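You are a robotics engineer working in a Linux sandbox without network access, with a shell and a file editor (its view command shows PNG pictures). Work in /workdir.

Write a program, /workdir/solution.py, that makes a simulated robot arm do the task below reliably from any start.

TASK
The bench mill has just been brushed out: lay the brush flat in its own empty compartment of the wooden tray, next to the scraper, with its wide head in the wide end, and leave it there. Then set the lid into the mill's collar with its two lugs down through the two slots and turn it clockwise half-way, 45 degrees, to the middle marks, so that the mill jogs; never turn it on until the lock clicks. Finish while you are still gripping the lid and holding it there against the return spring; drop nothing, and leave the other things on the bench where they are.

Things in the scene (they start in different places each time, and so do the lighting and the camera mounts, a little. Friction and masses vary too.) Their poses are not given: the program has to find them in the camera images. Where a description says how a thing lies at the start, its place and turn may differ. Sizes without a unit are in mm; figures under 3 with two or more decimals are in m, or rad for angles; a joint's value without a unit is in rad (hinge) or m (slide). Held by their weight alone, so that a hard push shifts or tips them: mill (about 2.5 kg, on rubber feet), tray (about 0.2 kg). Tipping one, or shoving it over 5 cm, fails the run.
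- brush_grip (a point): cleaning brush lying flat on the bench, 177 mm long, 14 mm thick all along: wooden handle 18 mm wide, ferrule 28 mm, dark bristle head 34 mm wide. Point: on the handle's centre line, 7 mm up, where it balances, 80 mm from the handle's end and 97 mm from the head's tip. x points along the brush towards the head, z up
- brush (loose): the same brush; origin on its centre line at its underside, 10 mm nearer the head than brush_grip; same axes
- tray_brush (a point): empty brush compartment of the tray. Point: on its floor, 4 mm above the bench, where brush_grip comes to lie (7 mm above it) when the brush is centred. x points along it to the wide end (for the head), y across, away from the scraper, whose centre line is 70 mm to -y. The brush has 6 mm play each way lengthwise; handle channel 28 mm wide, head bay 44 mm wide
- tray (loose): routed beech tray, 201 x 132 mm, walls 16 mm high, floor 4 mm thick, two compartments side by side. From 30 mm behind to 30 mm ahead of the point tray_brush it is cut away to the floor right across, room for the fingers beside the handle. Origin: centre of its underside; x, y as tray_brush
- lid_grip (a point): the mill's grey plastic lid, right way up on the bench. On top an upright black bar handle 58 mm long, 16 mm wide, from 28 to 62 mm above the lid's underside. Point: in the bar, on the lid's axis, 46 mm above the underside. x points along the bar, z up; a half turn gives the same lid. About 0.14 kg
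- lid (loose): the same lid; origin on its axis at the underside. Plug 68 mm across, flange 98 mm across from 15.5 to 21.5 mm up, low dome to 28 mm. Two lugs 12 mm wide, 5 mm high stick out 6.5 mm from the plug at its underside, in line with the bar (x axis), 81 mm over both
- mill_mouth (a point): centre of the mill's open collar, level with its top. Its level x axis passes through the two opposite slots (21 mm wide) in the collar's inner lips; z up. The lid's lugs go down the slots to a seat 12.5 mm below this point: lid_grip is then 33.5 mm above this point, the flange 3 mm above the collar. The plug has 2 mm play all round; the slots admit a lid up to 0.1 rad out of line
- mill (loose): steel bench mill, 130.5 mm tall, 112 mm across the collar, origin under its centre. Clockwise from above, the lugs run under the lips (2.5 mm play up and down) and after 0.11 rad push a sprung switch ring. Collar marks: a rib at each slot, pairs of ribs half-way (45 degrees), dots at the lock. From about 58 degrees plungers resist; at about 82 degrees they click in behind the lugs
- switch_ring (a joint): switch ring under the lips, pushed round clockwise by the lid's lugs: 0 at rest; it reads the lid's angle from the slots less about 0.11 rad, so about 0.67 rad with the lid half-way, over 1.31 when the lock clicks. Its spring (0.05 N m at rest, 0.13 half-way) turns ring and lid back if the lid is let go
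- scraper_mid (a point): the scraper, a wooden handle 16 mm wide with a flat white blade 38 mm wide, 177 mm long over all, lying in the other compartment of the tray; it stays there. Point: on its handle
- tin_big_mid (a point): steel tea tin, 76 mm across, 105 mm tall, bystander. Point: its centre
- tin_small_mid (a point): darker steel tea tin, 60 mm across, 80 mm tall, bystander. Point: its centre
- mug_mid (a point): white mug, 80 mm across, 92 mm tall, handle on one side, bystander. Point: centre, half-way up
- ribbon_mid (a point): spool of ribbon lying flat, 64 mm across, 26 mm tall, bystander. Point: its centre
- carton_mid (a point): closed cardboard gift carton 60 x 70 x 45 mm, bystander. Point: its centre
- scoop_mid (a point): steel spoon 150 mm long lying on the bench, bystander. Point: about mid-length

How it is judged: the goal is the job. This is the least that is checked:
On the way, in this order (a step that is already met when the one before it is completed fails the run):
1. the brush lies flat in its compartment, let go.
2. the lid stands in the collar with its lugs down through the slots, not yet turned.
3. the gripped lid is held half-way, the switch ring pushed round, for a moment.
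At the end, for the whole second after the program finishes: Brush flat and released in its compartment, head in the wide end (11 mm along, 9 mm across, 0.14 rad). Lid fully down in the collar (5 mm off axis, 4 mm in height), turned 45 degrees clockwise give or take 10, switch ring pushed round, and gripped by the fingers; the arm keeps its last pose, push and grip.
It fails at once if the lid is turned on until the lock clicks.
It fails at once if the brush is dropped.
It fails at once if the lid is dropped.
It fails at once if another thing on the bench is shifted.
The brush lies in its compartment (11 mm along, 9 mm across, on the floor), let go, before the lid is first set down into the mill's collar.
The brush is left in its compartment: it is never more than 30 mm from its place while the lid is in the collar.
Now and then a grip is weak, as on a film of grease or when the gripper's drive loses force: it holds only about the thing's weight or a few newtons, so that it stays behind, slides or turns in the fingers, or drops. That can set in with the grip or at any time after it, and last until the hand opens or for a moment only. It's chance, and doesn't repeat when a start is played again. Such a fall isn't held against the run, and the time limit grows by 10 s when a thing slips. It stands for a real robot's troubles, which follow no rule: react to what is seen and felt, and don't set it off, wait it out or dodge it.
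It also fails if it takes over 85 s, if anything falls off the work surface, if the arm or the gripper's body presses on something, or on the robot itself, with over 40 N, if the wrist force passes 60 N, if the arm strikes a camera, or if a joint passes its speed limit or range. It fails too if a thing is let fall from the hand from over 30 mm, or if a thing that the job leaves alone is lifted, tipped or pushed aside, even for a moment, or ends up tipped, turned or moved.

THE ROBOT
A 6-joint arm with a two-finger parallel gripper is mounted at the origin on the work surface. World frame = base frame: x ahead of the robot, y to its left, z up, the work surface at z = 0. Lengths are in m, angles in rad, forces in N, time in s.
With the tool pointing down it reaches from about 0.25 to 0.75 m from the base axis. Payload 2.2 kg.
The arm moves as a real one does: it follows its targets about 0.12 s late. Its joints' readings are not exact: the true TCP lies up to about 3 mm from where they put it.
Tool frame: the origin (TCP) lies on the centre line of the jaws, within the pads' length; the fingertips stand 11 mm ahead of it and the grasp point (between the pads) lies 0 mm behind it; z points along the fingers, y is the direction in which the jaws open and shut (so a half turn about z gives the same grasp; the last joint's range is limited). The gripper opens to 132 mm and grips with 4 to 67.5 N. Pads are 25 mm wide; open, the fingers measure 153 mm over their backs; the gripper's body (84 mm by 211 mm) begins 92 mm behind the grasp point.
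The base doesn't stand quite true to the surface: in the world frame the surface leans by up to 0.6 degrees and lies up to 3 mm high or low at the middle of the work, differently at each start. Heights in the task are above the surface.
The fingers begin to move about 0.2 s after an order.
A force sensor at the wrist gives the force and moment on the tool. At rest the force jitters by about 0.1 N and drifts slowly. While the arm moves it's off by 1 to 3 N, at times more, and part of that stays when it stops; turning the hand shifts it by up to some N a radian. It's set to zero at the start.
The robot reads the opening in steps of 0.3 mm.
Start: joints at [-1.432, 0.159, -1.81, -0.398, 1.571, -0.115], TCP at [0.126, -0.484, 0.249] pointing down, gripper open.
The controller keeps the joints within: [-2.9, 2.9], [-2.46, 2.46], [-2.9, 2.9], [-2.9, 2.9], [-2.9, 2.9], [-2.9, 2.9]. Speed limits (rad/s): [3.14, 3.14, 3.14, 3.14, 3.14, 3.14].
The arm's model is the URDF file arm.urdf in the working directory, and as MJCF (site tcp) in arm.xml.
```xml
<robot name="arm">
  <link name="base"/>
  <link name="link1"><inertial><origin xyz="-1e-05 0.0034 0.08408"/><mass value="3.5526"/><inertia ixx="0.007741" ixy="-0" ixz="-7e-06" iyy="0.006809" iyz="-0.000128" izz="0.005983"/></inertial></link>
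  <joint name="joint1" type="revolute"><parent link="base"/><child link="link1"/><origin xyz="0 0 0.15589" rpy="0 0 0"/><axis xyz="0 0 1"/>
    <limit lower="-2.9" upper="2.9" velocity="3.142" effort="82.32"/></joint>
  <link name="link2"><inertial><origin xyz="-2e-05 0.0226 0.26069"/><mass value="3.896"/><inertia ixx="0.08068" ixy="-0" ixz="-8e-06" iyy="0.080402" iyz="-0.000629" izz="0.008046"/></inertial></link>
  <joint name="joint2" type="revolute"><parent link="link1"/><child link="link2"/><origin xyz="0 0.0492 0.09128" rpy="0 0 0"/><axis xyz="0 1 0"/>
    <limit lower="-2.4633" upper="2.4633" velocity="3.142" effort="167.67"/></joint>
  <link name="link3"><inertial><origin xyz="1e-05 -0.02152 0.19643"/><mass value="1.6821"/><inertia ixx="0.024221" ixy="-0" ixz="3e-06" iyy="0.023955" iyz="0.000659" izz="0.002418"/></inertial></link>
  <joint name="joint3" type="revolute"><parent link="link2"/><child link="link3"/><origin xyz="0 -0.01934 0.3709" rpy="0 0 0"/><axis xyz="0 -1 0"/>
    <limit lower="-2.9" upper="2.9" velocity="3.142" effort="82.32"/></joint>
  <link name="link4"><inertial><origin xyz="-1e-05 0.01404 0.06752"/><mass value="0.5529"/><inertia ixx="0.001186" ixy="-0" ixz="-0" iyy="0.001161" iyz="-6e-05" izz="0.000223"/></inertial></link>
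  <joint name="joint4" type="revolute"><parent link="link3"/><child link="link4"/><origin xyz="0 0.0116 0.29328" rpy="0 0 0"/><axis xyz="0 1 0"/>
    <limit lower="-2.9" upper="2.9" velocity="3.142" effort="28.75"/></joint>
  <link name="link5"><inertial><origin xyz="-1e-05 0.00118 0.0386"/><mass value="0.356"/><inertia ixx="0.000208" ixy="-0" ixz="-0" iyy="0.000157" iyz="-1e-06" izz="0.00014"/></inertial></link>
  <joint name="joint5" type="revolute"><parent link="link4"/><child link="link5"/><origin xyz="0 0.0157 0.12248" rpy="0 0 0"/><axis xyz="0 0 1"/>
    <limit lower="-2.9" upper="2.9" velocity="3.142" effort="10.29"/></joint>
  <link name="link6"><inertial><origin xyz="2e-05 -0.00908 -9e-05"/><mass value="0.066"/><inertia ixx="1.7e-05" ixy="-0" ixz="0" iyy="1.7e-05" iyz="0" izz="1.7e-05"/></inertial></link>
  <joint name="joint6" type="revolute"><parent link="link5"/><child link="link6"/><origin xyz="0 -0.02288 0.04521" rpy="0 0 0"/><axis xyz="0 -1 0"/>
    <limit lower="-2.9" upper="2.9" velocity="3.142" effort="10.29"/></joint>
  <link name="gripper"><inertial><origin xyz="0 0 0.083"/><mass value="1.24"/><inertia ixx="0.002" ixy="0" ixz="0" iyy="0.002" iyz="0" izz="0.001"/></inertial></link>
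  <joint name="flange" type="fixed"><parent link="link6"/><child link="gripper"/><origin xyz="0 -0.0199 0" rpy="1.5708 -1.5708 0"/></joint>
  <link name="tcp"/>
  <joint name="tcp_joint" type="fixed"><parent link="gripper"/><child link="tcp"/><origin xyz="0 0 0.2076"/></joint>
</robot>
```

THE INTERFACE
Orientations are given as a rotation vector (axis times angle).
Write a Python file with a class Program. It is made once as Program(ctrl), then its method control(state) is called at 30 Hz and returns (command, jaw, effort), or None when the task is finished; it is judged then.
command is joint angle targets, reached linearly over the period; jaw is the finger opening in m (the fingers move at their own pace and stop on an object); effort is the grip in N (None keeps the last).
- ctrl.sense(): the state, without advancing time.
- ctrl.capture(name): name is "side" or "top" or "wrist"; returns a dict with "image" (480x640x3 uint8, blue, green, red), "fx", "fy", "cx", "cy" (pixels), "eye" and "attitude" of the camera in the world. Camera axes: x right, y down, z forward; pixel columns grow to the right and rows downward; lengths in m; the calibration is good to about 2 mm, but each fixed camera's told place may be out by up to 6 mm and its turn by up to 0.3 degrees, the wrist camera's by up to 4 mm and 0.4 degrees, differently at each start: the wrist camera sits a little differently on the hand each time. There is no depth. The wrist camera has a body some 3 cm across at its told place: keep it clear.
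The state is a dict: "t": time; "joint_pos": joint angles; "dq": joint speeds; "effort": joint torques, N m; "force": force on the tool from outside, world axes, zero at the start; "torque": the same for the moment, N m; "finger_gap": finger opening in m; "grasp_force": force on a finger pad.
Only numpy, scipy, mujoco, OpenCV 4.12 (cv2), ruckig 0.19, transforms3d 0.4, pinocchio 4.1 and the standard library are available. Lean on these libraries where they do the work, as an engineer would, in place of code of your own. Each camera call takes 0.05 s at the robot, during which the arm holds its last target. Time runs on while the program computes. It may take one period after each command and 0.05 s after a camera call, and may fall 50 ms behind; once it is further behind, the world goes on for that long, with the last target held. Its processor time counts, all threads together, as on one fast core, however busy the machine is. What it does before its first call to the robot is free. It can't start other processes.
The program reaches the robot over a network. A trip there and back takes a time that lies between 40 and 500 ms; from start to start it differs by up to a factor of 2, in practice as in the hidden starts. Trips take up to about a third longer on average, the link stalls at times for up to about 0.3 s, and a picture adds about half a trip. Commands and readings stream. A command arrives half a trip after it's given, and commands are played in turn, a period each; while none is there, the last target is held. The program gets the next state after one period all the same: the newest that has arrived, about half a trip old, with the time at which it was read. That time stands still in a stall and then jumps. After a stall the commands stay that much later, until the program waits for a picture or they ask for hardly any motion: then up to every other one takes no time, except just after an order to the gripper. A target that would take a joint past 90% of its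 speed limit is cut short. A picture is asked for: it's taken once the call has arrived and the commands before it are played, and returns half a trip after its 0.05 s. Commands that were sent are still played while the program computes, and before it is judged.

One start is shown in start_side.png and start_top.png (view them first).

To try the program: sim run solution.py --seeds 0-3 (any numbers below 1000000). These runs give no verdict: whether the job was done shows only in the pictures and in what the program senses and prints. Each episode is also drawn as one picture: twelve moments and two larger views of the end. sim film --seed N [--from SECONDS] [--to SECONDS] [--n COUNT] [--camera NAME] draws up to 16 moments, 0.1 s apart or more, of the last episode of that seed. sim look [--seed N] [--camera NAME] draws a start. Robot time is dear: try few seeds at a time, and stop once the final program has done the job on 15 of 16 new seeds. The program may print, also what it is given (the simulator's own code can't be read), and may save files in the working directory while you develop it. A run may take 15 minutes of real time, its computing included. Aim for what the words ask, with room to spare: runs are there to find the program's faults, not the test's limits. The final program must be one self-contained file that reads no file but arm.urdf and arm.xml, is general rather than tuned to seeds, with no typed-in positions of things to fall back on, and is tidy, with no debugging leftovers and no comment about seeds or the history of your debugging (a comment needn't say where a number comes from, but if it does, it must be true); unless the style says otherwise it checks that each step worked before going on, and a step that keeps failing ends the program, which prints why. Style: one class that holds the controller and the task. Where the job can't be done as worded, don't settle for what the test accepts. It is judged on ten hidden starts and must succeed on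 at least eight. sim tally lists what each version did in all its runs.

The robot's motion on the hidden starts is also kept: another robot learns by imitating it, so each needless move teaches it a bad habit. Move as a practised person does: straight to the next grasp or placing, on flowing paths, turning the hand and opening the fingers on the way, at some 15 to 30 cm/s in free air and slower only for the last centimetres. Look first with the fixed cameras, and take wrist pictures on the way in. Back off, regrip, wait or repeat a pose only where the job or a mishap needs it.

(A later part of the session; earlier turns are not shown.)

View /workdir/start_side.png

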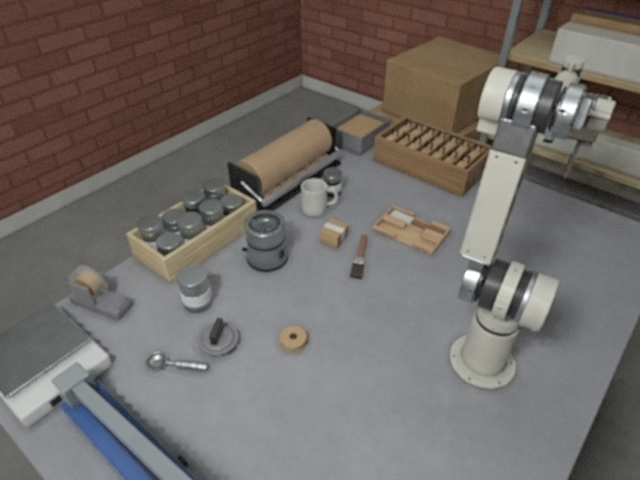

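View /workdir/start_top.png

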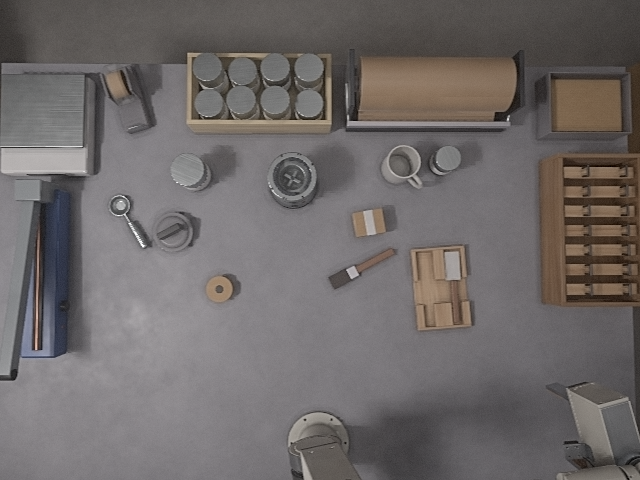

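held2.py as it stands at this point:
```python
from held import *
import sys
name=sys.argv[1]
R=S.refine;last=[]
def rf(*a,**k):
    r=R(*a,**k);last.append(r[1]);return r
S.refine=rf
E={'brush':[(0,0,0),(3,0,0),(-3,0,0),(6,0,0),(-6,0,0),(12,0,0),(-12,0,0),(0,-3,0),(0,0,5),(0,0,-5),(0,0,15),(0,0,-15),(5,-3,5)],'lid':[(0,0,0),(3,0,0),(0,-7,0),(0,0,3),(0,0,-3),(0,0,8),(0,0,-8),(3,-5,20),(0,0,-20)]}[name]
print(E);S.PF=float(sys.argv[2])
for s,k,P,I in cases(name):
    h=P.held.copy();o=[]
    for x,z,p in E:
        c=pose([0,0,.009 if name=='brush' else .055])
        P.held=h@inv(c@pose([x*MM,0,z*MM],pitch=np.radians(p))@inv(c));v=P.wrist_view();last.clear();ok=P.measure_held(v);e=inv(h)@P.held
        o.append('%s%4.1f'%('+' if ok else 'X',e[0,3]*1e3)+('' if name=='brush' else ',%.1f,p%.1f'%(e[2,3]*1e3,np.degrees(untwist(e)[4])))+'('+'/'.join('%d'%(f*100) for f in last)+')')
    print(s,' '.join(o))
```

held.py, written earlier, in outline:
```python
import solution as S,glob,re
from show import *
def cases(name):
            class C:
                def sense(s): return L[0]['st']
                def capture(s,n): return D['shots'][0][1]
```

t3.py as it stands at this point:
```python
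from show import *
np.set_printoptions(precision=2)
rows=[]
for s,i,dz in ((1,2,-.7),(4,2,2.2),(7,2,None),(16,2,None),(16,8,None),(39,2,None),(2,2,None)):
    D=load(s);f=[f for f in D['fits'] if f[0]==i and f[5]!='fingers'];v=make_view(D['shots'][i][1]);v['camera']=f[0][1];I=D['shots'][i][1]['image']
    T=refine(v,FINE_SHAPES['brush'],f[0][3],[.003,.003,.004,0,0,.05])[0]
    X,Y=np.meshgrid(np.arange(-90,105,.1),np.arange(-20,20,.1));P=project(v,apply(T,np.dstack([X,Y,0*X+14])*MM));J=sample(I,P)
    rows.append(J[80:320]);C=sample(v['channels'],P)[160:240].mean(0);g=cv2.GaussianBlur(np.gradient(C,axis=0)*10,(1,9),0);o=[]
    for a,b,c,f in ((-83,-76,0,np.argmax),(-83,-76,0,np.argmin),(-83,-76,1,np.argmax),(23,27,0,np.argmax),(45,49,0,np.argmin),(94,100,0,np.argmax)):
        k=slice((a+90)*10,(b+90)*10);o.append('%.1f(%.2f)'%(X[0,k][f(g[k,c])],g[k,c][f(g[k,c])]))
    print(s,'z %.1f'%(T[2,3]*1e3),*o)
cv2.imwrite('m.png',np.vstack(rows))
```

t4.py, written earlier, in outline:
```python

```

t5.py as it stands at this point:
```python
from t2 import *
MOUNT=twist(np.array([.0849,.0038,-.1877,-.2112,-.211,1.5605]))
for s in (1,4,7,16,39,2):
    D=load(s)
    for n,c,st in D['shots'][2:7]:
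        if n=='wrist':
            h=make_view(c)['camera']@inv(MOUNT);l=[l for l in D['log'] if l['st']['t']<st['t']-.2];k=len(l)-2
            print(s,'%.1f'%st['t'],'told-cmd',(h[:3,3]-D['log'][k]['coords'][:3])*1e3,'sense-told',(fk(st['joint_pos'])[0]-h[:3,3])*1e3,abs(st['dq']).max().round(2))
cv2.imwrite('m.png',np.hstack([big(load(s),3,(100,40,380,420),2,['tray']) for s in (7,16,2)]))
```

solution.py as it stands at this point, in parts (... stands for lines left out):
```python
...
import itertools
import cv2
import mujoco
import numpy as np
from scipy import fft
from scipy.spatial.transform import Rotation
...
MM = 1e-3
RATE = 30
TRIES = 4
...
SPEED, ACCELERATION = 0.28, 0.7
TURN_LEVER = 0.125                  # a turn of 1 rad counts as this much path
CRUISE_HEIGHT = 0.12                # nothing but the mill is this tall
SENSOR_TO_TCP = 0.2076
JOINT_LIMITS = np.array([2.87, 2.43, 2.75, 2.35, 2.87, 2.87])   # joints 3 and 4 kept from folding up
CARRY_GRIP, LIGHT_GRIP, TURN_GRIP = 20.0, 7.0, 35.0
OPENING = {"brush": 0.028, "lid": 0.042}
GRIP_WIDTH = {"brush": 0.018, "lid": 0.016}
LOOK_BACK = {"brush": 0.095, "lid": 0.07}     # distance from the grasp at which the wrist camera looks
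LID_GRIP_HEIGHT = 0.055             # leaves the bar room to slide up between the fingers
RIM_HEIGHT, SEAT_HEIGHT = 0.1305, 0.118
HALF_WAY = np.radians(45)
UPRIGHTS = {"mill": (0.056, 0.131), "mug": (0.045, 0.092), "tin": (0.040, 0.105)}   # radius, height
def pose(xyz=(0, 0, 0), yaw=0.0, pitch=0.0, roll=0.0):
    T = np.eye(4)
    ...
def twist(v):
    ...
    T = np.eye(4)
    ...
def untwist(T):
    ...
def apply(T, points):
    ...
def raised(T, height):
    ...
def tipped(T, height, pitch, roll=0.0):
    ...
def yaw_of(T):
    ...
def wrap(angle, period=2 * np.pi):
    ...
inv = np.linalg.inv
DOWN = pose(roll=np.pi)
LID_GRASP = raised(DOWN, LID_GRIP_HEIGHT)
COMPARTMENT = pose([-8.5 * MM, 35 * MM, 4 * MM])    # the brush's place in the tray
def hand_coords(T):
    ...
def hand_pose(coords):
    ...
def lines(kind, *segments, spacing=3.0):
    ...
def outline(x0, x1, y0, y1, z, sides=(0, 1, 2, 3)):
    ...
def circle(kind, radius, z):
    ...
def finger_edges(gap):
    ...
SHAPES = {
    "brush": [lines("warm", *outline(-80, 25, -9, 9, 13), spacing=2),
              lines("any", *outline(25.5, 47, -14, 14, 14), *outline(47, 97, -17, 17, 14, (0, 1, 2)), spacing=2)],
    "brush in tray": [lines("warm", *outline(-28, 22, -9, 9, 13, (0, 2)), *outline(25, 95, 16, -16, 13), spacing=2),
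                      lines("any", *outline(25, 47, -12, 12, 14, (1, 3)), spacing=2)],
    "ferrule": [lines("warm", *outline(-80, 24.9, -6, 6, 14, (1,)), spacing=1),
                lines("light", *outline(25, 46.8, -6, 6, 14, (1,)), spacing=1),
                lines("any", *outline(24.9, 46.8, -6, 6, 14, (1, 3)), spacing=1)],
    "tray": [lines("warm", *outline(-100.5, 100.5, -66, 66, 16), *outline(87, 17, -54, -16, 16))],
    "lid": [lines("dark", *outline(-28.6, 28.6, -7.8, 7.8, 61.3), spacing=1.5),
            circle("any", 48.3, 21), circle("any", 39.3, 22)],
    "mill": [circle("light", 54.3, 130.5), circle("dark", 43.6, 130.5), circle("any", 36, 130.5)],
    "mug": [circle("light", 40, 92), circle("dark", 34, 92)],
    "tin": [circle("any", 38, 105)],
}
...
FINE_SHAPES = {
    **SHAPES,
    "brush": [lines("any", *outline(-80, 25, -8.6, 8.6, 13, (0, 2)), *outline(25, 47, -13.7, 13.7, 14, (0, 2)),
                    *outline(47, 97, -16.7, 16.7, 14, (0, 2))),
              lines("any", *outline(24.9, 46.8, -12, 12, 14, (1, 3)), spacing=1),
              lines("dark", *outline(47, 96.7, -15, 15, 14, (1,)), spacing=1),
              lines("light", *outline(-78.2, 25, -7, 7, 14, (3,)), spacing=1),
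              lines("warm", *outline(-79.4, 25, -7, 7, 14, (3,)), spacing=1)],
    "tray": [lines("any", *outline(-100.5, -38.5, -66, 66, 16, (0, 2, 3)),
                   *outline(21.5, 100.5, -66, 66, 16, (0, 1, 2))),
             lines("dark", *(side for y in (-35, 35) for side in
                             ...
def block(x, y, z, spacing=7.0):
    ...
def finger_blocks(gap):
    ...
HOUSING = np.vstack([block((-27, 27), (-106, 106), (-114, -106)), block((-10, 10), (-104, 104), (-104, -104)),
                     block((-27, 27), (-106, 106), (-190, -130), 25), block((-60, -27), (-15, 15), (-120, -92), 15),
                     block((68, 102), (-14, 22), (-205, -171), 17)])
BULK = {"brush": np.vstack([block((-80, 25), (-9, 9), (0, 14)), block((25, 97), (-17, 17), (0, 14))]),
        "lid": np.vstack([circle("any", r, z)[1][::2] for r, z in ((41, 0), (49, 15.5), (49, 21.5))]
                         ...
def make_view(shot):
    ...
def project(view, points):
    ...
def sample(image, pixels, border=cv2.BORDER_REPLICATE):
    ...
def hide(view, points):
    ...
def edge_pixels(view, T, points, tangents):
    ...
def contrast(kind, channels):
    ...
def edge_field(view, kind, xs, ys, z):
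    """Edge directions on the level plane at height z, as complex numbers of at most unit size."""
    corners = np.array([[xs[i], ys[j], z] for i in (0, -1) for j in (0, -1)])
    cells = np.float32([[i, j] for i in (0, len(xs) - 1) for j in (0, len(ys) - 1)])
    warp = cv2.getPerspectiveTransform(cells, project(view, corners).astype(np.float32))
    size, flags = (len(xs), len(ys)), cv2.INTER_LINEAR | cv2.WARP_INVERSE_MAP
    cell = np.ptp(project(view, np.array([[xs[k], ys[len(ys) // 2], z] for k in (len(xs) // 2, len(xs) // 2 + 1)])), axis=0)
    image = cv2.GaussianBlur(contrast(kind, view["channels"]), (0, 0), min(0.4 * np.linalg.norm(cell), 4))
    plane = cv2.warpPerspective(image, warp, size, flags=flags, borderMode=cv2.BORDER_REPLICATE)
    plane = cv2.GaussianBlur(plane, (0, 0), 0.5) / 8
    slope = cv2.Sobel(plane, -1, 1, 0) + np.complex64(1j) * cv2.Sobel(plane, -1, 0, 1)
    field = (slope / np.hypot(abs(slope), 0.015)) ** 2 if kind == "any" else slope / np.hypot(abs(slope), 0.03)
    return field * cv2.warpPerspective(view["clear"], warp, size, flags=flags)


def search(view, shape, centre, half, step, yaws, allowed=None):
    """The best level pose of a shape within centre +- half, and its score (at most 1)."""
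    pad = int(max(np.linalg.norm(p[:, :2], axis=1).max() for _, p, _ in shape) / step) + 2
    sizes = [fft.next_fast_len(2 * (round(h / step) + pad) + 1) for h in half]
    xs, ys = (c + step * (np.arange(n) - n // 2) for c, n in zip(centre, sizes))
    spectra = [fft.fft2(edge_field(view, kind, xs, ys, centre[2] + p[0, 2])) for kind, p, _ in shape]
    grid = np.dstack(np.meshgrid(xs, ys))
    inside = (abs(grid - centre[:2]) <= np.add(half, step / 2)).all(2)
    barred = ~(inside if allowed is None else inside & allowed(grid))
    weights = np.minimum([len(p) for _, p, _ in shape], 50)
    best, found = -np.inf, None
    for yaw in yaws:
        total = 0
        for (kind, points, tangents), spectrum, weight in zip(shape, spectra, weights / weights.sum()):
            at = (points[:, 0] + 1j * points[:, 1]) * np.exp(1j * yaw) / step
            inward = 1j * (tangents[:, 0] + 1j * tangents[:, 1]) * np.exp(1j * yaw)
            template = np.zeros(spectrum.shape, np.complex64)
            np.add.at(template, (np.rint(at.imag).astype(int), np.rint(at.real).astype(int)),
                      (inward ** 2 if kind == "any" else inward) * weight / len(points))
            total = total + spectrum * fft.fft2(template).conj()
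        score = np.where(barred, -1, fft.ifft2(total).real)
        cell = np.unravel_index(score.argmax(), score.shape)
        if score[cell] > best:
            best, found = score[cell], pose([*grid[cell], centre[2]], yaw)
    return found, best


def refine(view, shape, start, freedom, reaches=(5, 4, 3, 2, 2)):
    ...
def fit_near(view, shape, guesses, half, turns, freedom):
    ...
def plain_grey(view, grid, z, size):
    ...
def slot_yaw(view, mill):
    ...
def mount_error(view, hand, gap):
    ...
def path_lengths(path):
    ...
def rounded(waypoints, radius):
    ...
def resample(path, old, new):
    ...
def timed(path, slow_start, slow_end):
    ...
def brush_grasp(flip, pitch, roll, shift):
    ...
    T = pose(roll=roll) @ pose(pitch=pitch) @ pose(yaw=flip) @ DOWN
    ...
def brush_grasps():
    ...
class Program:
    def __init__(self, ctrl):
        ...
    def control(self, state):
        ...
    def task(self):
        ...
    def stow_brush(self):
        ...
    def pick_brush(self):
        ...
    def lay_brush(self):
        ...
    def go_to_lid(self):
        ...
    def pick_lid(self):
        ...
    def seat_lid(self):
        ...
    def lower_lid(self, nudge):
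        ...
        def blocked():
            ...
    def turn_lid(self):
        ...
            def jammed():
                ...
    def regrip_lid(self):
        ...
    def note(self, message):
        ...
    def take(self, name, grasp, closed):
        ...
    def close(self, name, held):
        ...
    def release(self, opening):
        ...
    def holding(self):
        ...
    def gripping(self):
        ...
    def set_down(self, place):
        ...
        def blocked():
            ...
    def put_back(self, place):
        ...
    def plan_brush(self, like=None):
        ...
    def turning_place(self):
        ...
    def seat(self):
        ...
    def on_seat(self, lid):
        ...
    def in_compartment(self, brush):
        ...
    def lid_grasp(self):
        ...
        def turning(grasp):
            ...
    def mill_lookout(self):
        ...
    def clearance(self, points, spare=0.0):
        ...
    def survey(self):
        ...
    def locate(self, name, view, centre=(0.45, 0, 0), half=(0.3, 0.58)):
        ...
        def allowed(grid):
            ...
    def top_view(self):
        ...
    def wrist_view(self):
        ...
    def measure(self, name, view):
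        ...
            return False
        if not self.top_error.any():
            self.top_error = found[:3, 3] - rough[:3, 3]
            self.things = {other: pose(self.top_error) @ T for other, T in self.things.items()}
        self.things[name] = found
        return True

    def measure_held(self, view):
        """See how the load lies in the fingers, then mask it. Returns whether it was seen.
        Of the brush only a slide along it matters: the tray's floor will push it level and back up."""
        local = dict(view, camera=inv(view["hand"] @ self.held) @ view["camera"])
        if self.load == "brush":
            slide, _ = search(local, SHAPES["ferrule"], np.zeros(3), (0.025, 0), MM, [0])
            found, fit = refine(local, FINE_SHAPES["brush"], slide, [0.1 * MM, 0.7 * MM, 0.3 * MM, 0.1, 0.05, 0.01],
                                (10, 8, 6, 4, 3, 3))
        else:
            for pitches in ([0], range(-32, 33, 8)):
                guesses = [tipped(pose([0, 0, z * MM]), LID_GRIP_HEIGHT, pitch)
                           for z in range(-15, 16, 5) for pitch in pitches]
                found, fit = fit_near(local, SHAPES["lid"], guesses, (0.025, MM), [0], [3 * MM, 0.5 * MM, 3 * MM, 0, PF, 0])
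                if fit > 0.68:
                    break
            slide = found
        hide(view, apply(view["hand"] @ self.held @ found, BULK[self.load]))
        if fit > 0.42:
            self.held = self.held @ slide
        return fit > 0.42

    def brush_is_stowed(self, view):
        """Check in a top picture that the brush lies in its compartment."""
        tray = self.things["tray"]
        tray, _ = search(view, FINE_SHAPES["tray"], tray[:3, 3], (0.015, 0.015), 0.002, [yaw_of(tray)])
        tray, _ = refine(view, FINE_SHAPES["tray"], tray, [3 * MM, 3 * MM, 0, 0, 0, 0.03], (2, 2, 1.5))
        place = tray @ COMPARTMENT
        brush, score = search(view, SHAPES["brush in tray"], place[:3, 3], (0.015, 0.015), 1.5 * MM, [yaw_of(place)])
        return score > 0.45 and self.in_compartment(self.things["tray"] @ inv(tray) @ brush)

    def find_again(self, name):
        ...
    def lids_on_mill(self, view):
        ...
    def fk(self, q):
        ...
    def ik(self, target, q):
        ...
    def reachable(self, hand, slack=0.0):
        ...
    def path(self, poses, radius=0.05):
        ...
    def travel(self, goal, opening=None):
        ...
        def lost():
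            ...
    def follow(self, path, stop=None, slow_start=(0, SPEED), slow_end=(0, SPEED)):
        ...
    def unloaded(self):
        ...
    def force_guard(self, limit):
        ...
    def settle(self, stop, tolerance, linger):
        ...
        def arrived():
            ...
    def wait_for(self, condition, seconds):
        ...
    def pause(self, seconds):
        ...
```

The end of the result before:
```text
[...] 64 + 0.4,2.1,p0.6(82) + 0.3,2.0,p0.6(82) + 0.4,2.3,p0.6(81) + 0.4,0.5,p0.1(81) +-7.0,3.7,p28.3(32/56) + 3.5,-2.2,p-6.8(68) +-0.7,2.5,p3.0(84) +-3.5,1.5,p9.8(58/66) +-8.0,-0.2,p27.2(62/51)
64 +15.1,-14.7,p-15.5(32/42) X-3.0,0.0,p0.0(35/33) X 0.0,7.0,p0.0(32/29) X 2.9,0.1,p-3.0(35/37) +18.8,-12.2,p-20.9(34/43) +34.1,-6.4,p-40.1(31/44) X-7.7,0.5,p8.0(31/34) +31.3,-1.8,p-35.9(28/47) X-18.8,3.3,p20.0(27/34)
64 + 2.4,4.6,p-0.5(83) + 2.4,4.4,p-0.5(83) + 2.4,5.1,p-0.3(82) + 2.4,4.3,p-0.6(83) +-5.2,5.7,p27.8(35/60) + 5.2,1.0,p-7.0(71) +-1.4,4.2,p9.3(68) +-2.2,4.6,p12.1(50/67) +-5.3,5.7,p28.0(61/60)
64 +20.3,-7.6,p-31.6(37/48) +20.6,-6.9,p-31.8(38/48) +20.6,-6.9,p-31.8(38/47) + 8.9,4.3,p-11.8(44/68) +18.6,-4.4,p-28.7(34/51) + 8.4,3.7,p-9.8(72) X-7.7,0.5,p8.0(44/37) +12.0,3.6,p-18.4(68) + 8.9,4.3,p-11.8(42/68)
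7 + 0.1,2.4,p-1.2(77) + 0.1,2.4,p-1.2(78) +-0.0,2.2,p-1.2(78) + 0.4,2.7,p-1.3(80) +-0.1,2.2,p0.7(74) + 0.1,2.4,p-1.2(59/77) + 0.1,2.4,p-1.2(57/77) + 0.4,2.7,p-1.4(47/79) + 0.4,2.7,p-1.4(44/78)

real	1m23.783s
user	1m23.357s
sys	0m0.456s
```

```bash
cd /workdir && python3 - <<'P'
s=open('solution.py').read()
def rep(a,b):
    global s
    assert s.count(a)==1,a
    s=s.replace(a,b)
a=s.index("    def measure_held(self, view):");b=s.index("    def brush_is_stowed")
s=s[:a]+'''    def measure_held(self, view):
        """See how the load lies in the fingers, then mask it. Returns whether it was seen.
        Of the brush only a slide along it matters: the tray's floor will push it level and back up."""
        local = dict(view, camera=inv(view["hand"] @ self.held) @ view["camera"])
        if self.load == "brush":
            slide, _ = search(local, SHAPES["ferrule"], np.zeros(3), (0.025, 0), MM, [0])
            found, fit = refine(local, FINE_SHAPES["brush"], slide, [0.1 * MM, 0.7 * MM, 0.3 * MM, 0.1, 0.05, 0.01],
                                (10, 8, 6, 4, 3, 3))
            seen = fit > 0.42
        else:
            found, fit = fit_near(local, SHAPES["lid"], [pose([0, 0, z * MM]) for z in range(-15, 16, 5)],
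                                  (0.025, MM), [0], [3 * MM, 0.5 * MM, 3 * MM, 0, 0.02, 0])
            slide, seen = found, fit > 0.54
        hide(view, apply(view["hand"] @ self.held @ found, BULK[self.load]))
        if seen:
            self.held = self.held @ slide
        return seen

'''+s[b:]
rep("PF=0.05\n","")
open('solution.py','w').write(s)
P
python3 held2.py lid 0 | cut -c1-150
cat > t3.py <<'P'
from held import *
O=[]
for s,ks in ((63,(11,14,17,8)),(64,(15,9,11)),(61,(14,))):
    D=load(s)
    for k in ks:
        F=[f for f in D['fits'] if f[0]==k and f[5]=='lid'][0];c,st=D['shots'][k][1:]
        class C:
            def sense(s): return D['log'][0]['st']
            def capture(s,n): return D['shots'][0][1]
        c0=C();P=Program(c0);P.wrist_view();P.mount_errors=D['me'][:3];c0.sense=lambda:st;c0.capture=lambda n:c
        v=P.wrist_view();P.things={'lid':F[6]};P.top_error=np.ones(3)
        import time;t=time.time();ok=P.measure('lid',v);T=P.things['lid']
        print(s,k,ok,'%.2f'%(time.time()-t),F[3][:3,3]*1e3,T[:3,3]*1e3,Rotation.from_matrix(T[:3,:3]).as_euler('ZYX',degrees=True),refine(v,SHAPES['lid'],T,[0]*6,(2,))[1],(apply(T,np.array([0,0,.055]))-apply(F[3],np.array([0,0,.055])))*1e3)
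        I=cv2.resize(c['image'],None,fx=2,fy=2);draw(I,v,SHAPES['lid'],T,(0,255,0));O.append(I[200:760,400:880])
cv2.imwrite('m.png',np.vstack([np.hstack(O[i:i+4]) for i in range(0,len(O),4)]))
P
python3 t3.py
```

View /workdir/m.png

```text
[(0, 0, 0), (3, 0, 0), (0, -7, 0), (0, 0, 3), (0, 0, -3), (0, 0, 8), (0, 0, -8), (3, -5, 20), (0, 0, -20)]
16 + 0.2,1.1,p0.3(80) + 0.2,1.1,p0.3(79) + 0.3,1.2,p0.2(83) + 1.2,0.6,p-1.5(78) +-1.3,-0.3,p2.6(77) + 4.4,-0.8,p-7.8(61) +-2.9,-0.7,p7.2(67) X14.3,7.0
19 + 0.6,0.5,p-0.3(76) + 0.6,0.5,p-0.3(74) + 0.6,0.6,p-0.3(75) + 0.9,0.5,p-0.6(74) +-0.3,1.0,p1.4(74) + 3.4,-4.4,p-7.1(58) +-2.7,-0.2,p9.2(64) X14.3,7
2 +-1.0,-0.7,p0.7(84) +-1.0,-0.7,p0.8(85) +-1.0,-0.6,p0.7(84) + 0.8,-1.8,p-3.1(79) +-1.2,-0.7,p1.0(87) + 3.3,-2.9,p-7.9(69) +-4.3,-3.3,p9.6(74) X14.3,
39 +-0.1,0.1,p0.4(77) +-0.1,0.4,p0.4(75) +-0.8,-1.1,p0.6(64) +-0.0,-0.3,p-2.0(65) +-1.0,0.3,p2.4(71) + 2.6,-5.2,p-7.8(59) +-3.4,-2.0,p8.0(64) X14.3,7.
41 +-0.2,-1.4,p0.4(67) +-0.2,-1.4,p0.3(66) +-0.2,-1.5,p0.4(67) + 0.3,-0.9,p-2.1(67) +-0.6,-1.6,p0.7(73) + 2.4,-5.3,p-7.0(59) +-2.2,-1.9,p6.6(63) X14.3
60 +-0.4,-1.7,p0.1(79) +-0.5,-1.7,p0.1(77) +-0.6,-1.8,p0.2(78) + 0.3,-1.1,p-0.4(77) +-1.5,-2.1,p2.8(75) + 2.0,-15.8,p-8.2(59) +-3.5,-2.8,p8.9(68) X14.
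61 + 0.4,0.9,p-1.4(72) + 0.4,0.9,p-1.3(72) + 0.4,1.0,p-1.4(72) X 2.9,0.1,p-3.0(53) +-0.4,0.3,p1.1(74) + 2.5,2.5,p-6.3(66) +-3.7,1.6,p6.9(55) X14.3,7.0
62 + 1.5,1.0,p-0.5(81) + 1.5,1.0,p-0.4(81) + 1.5,1.0,p-0.4(81) + 1.6,1.0,p-0.6(82) + 0.7,0.5,p1.3(85) + 4.3,-1.9,p-6.6(66) +-3.0,-0.1,p10.1(64) X14.3,
63 +-0.7,-2.0,p0.3(79) +-0.6,-1.9,p0.3(79) +-0.7,-2.0,p0.3(79) + 0.0,-1.0,p-2.9(70) +-2.1,-2.6,p1.4(76) X 7.7,0.5,p-8.0(44) +-3.6,-3.8,p8.8(69) X14.3,
63 X 0.0,0.0,p0.0(30) X-3.0,0.0,p0.0(29) X 0.0,7.0,p0.0(30) X 2.9,0.1,p-3.0(41) X-2.9,0.1,p3.0(31) X 7.7,0.5,p-8.0(38) X-7.7,0.5,p8.0(37) X14.3,7.0,p-
63 X 0.0,0.0,p0.0(26) X-3.0,0.0,p0.0(30) X 0.0,7.0,p0.0(27) X 2.9,0.1,p-3.0(27) X-2.9,0.1,p3.0(26) X 7.7,0.5,p-8.0(28) X-7.7,0.5,p8.0(32) X14.3,7.0,p-
64 + 0.4,2.1,p0.5(81) + 0.4,2.1,p0.6(82) + 0.4,2.2,p0.6(82) + 0.8,0.1,p-0.8(76) X-2.9,0.1,p3.0(31) + 3.8,-2.2,p-7.3(63) +-2.2,3.5,p7.1(66) + 9.9,-10.4
64 X 0.0,0.0,p0.0(30) X-3.0,0.0,p0.0(35) X 0.0,7.0,p0.0(32) X 2.9,0.1,p-3.0(35) X-2.9,0.1,p3.0(32) X 7.7,0.5,p-8.0(29) X-7.7,0.5,p8.0(31) X14.3,7.0,p-
64 + 2.4,4.6,p-0.5(83) + 2.4,4.7,p-0.5(80) + 2.4,5.1,p-0.4(81) + 2.5,3.8,p-0.8(80) X-2.9,0.1,p3.0(41) + 5.2,1.1,p-7.1(70) +-1.3,4.3,p9.1(70) X14.3,7.0
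64 X 0.0,0.0,p0.0(36) X-3.0,0.0,p0.0(38) X 0.0,7.0,p0.0(36) X 2.9,0.1,p-3.0(45) X-2.9,0.1,p3.0(36) + 8.2,3.6,p-9.3(69) X-7.7,0.5,p8.0(41) +12.1,3.5,p-
7 + 0.1,2.4,p-1.1(78) + 0.0,2.3,p-1.1(79) +-0.5,1.7,p-0.9(75) + 0.4,2.8,p-1.4(76) +-0.5,1.9,p1.9(74) + 1.5,3.4,p-7.2(57) +-4.2,2.4,p6.6(54) X14.3,7.0,
63 11 True 0.42 [538.3 112.3 131.9] [532.2 127.8 129.3] [167.7  -8.3 -12.9] 0.8866396761133604 [-1.2  1.8 -4.5]
63 14 True 0.43 [536.5 108.2 134.1] [536.2 114.1 134.2] [166.2  -4.9 -14.2] 0.6627906976744186 [ 0.9 -8.2 -1.8]
63 17 True 0.42 [519.2 101.3 134. ] [512.4 108.9 135. ] [159.   -9.3 -11.7] 0.6569037656903766 [-2.7 -5.9 -0.9]
63 8 True 0.04 [391.8 240.2   4.3] [391.8 240.2   4.3] [167.6  -0.    0. ] 0.8622047244094488 [ 0. -0. -0.]
64 15 True 0.43 [427.5 266.6  -3.9] [416.8 267.2  -0.9] [134.4  -1.5  10. ] 0.5775193798449613 [-2.9  6.3  2.1]
64 9 True 0.04 [420.7 271.9  -6.1] [420.  272.9  -3.6] [126.5   0.    0. ] 0.7584905660377359 [-0.6  1.   2.5]
64 11 True 0.05 [417.1 269.5  -6.4] [417.1 269.4  -6.6] [126.1   0.    0. ] 0.803030303030303 [ 0.  -0.  -0.1]
61 14 True 0.04 [517.6 291.4  -2.8] [517.7 291.4  -3.1] [135.5   0.    0. ] 0.8431372549019608 [ 0.1  0.  -0.2]
```

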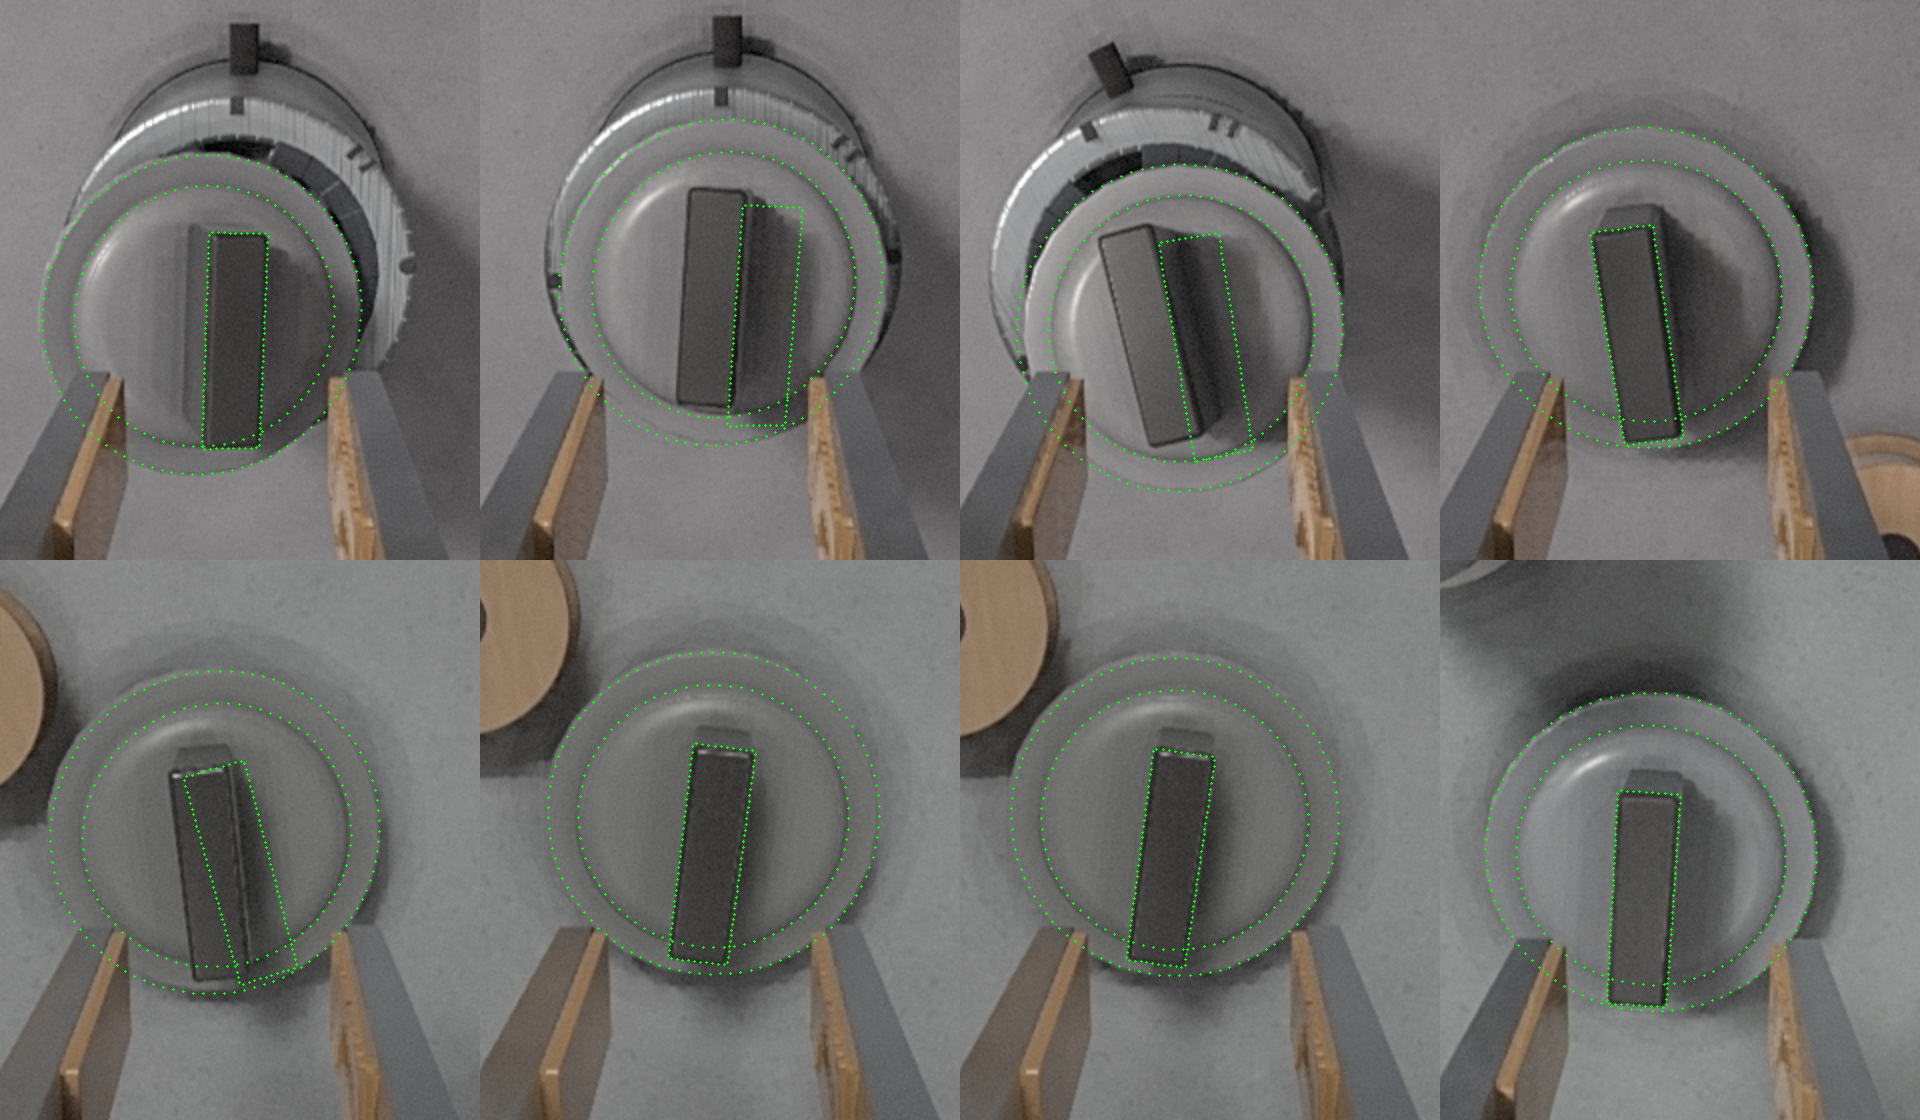

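```bash
cd /workdir && cat > t4.py <<'P'
from held import *
def getview(s,k):
    D=load(s);F=[f for f in D['fits'] if f[0]==k and f[5]=='lid'][0];c,st=D['shots'][k][1:]
    class C:
        def sense(s): return D['log'][0]['st']
        def capture(s,n): return D['shots'][0][1]
    c0=C();P=Program(c0);P.wrist_view();P.mount_errors=D['me'][:3];c0.sense=lambda:st;c0.capture=lambda n:c
    return P,P.wrist_view(),F,c
if __name__=='__main__':
  P,v,F,c=getview(64,15);T0=F[6];sh=SHAPES['lid'];print(T0[:3,3]*1e3,np.degrees(yaw_of(T0)))
  O=[]
  for y in range(-10,11,5):
    T,sc=search(v,sh,T0[:3,3],(.022,.022),1.25*MM,[yaw_of(T0)+np.radians(y)])
    parts=[search(v,[p],T[:3,3],(0,0),1.25*MM,[yaw_of(T)])[1] for p in sh]
    T2,f=refine(v,sh,T,[3*MM,3*MM,4*MM,0,0,.05]);print(y,T[:3,3]*1e3,sc,np.array(parts)*100,T2[:3,3]*1e3,f)
  for p in sh:
    T,sc=search(v,[p],T0[:3,3],(.022,.022),1.25*MM,yaw_of(T0)+np.radians(np.arange(-10,11,2)));print(T[:3,3]*1e3,np.degrees(yaw_of(T)),sc)
  cv2.imwrite('m.png',cv2.resize(c['image'][90:330,200:440],None,fx=4,fy=4,interpolation=cv2.INTER_CUBIC)*2)
P
python3 t4.py
```

View /workdir/m.png

```text
[427.1 266.7  -3.8] 120.67047362220534
-10 [427.1 265.4  -3.8] 0.50930554 [51.2 48.1 53.7] [427.7 264.9  -6.7] 0.388
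-5 [428.3 267.9  -3.8] 0.5170281 [54.4 50.1 50.2] [428.2 267.5  -3.5] 0.39285714285714285
0 [427.1 266.7  -3.8] 0.53791684 [56.  49.9 55.4] [427.6 266.4  -4.4] 0.408
5 [427.1 266.7  -3.8] 0.5347336 [58.  49.2 53.3] [427.7 266.4  -4.8] 0.4103585657370518
10 [427.1 266.7  -3.8] 0.5251968 [52.9 49.6 55.2] [427.4 266.7  -3.9] 0.41434262948207173
[423.3 270.4  -3.8] 124.67047362220534 0.6077414
[424.6 266.7  -3.8] 116.67047362220534 0.5554046
[419.6 269.2  -3.8] 110.67047362220535 0.66359234
```

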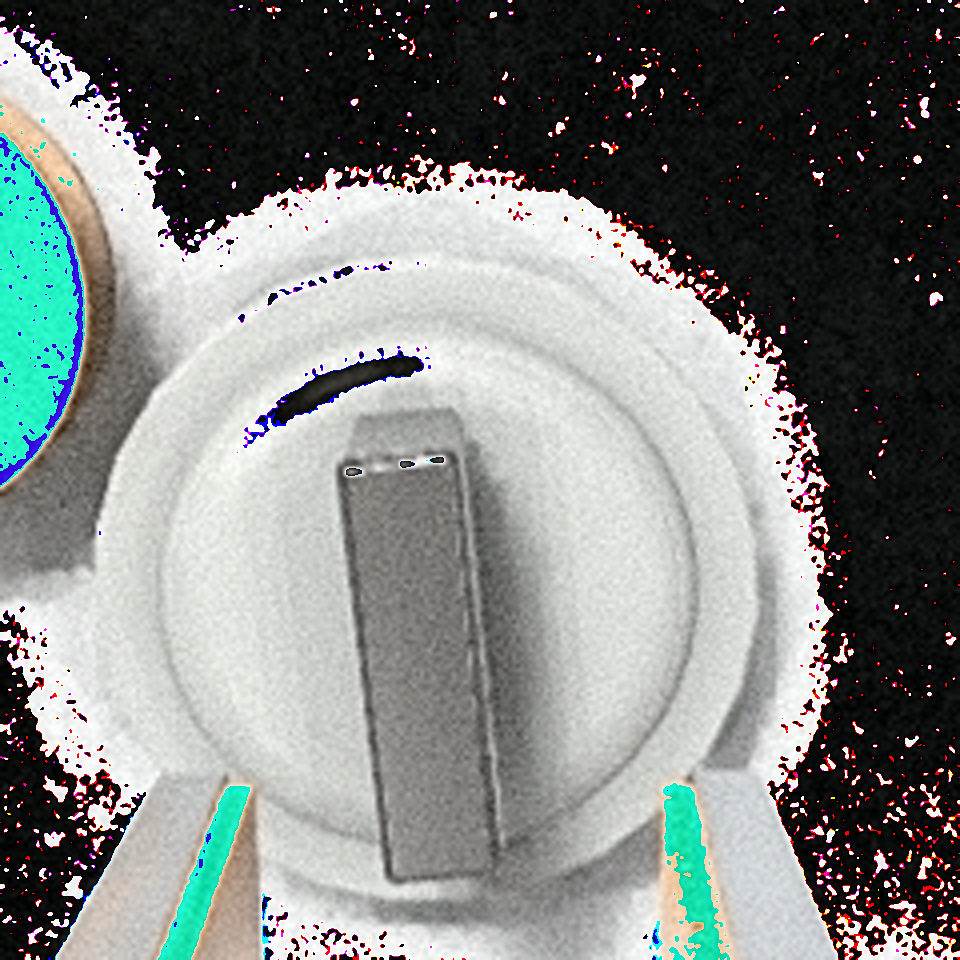

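```bash
cd /workdir && python3 - <<'P'
s=open('solution.py').read()
def rep(a,b):
    global s
    assert s.count(a)==1,a
    s=s.replace(a,b)
rep('''    slope = cv2.Sobel(plane, -1, 1, 0) + np.complex64(1j) * cv2.Sobel(plane, -1, 0, 1)
    field = (slope / np.hypot(abs(slope), 0.015)) ** 2 if kind == "any" else slope / np.hypot(abs(slope), 0.03)
''','''    if kind == "line":
        xx, xy, yy = (cv2.Sobel(plane, -1, 2 - k, k) for k in range(3))
        bend = (xx - yy + np.complex64(2j) * xy) * (xx + yy > 0)
        field = bend / np.hypot(abs(bend), LS)
    else:
        slope = cv2.Sobel(plane, -1, 1, 0) + np.complex64(1j) * cv2.Sobel(plane, -1, 0, 1)
        field = (slope / np.hypot(abs(slope), 0.015)) ** 2 if kind == "any" else slope / np.hypot(abs(slope), 0.03)
''')
rep('(inward ** 2 if kind == "any" else inward)','(inward ** 2 if kind in ("any", "line") else inward)')
rep("TRIES = 4\n","TRIES = 4\nLS=0.015\n")
open('solution.py','w').write(s)
P
cat > t5.py <<'P'
from t4 import *
import glob,os
if not os.path.exists('lids.pkl'):
  R=[]
  for f in sorted(glob.glob('d/s*.pkl')):
    s=f[3:-4];D=load(s)
    for k in sorted({x[0] for x in D['fits'] if x[5]=='lid' and D['shots'][x[0]][0]=='wrist'}):
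        if (s,k) in [(s,k) for s,ks in (('60',(9,10,11)),('61',range(8,13)),('63',range(10,19)),('64',(7,13))) for k in ks]: continue
        P,v,F,c=getview(s,k);v['camera']=F[1];held=abs(F[3][0,3])<.06
        best=max((refine(v,SHAPES['lid'],F[3]@pose([x*MM,y*MM,0],np.radians(a)),[3*MM,3*MM,4*MM,0,0,.05]) for x in((0,) if F[4]>.65 else range(-9,10,3)) for y in((0,) if F[4]>.65 else range(-9,10,3)) for a in ((0,) if F[4]>.65 else(-6,0,6))),key=lambda r:r[1])
        R.append((s,k,held,v,best[0],best[1],F[4]))
  pickle.dump(R,open('lids.pkl','wb'))
R=pickle.load(open('lids.pkl','rb'))
bar=lambda k,a=28.6,b=7.8:lines(k,*outline(-a,a,-b,b,61.3),spacing=1.5)
V={'old':SHAPES['lid'],'line':[bar('line',28.3,7.6),circle('line',39.3,22)],'mix':[bar('line',28.3,7.6),bar('dark'),circle('line',39.3,22),circle('any',48.3,21)],'mix2':[bar('line',28.3,7.6),circle('line',39.3,22),circle('any',48.3,21)],'all':SHAPES['lid']+[bar('line',28.3,7.6),circle('line',39.3,22)]}
for S.LS in (.008,.015):
  print(S.LS,list(V));M=[]
  for s,k,held,v,T,f,f0 in R:
    o=[];m=[]
    for n,sh in V.items():
        ys=yaw_of(T)+np.radians([-7.5,-2.5,2.5,7.5] if not held else [0]);c=T[:3,3]+[.0006,.0005,.002]
        d=lambda g:np.linalg.norm(g-T[:2,3],axis=2)
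        a=search(v,sh,c,(.022,.022 if not held else .001),1.25*MM,ys,lambda g:d(g)<.003)[1];b=search(v,sh,c,(.022,.022 if not held else .001),1.25*MM,ys,lambda g:d(g)>.004)[1];o.append('%2d/%2d'%(a*100,b*100));m.append(a-b)
    M.append(m)
    if S.LS>.01:print(s,k,held,'%.2f %.2f'%(f,f0),o)
  print(np.min(M,0)*100,np.mean(M,0)*100)
P
python3 t5.py
```

```text
0.008 ['old', 'line', 'mix', 'mix2', 'all']
[-3.6 10.4  3.7  9.4  5.7] [ 9.2 21.8 15.6 19.5 13.7]
0.015 ['old', 'line', 'mix', 'mix2', 'all']
16 5 False 0.82 0.83 ['67/56', '54/25', '55/43', '54/31', '56/43']
16 6 True 0.83 0.79 ['53/35', '41/23', '43/26', '45/21', '42/31']
19 8 False 0.84 0.77 ['57/55', '48/25', '52/37', '50/33', '51/40']
19 9 True 0.82 0.72 ['55/40', '39/23', '44/30', '43/26', '43/31']
2 5 False 0.86 0.88 ['63/52', '47/26', '50/38', '54/32', '52/39']
2 6 True 0.83 0.84 ['49/36', '50/29', '48/27', '47/29', '47/31']
39 5 False 0.81 0.82 ['61/53', '56/34', '56/44', '54/38', '57/43']
39 6 True 0.72 0.75 ['57/43', '47/24', '52/32', '50/29', '51/35']
4 5 False 0.87 0.87 ['59/53', '52/27', '53/40', '51/33', '52/41']
4 6 False 0.85 0.93 ['52/41', '39/23', '46/29', '47/28', '45/32']
4 7 False 0.76 0.54 ['47/41', '40/23', '41/30', '42/27', '41/31']
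41 5 False 0.79 0.84 ['64/58', '62/33', '65/45', '59/37', '63/48']
41 6 True 0.71 0.66 ['54/39', '42/29', '48/33', '46/31', '50/33']
60 7 False 0.92 0.90 ['71/55', '54/32', '59/41', '55/35', '59/41']
60 8 False 0.92 0.91 ['73/58', '62/31', '68/40', '68/37', '66/42']
60 12 False 0.79 0.35 ['65/53', '63/41', '56/40', '66/42', '56/40']
60 13 False 0.92 0.92 ['71/56', '53/32', '60/41', '56/36', '60/41']
60 14 True 0.81 0.80 ['54/40', '38/18', '39/26', '42/20', '39/31']
61 7 False 0.88 0.87 ['65/52', '50/28', '53/38', '54/34', '55/38']
61 14 False 0.84 0.85 ['62/50', '52/32', '61/40', '56/33', '58/43']
61 15 True 0.72 0.60 ['47/38', '42/30', '42/30', '42/24', '42/34']
62 5 False 0.82 0.83 ['66/58', '56/28', '59/41', '58/36', '58/43']
62 6 True 0.82 0.78 ['50/34', '45/24', '42/26', '48/24', '42/27']
63 8 False 0.86 0.87 ['64/53', '51/33', '57/42', '55/37', '58/44']
63 9 True 0.81 0.80 ['41/35', '49/24', '46/28', '44/27', '44/30']
64 5 False 0.79 0.79 ['57/55', '53/31', '54/44', '50/36', '53/43']
64 6 True 0.81 0.80 ['51/31', '44/21', '48/25', '48/23', '44/26']
64 8 False 0.86 0.39 ['71/62', '52/27', '63/45', '54/36', '62/46']
64 9 False 0.85 0.85 ['58/55', '48/33', '50/42', '47/37', '52/43']
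64 10 False 0.88 0.37 ['57/57', '49/29', '50/39', '54/38', '51/41']
64 11 False 0.79 0.80 ['57/53', '47/33', '48/41', '46/38', '49/42']
64 12 True 0.83 0.80 ['46/31', '46/21', '45/24', '45/23', '43/25']
64 14 False 0.78 0.38 ['50/52', '53/32', '45/39', '48/35', '47/39']
64 15 False 0.84 0.41 ['50/54', '43/30', '43/34', '45/35', '45/38']
64 16 False 0.86 0.39 ['52/55', '46/30', '45/35', '47/35', '47/38']
7 5 False 0.80 0.81 ['57/59', '53/35', '47/43', '56/42', '49/43']
7 6 True 0.72 0.72 ['50/37', '43/29', '44/31', '43/25', '44/34']
[-3.6 11.1  3.6  8.2  5.8] [ 9.2 20.6 14.8 18.5 13. ]
```

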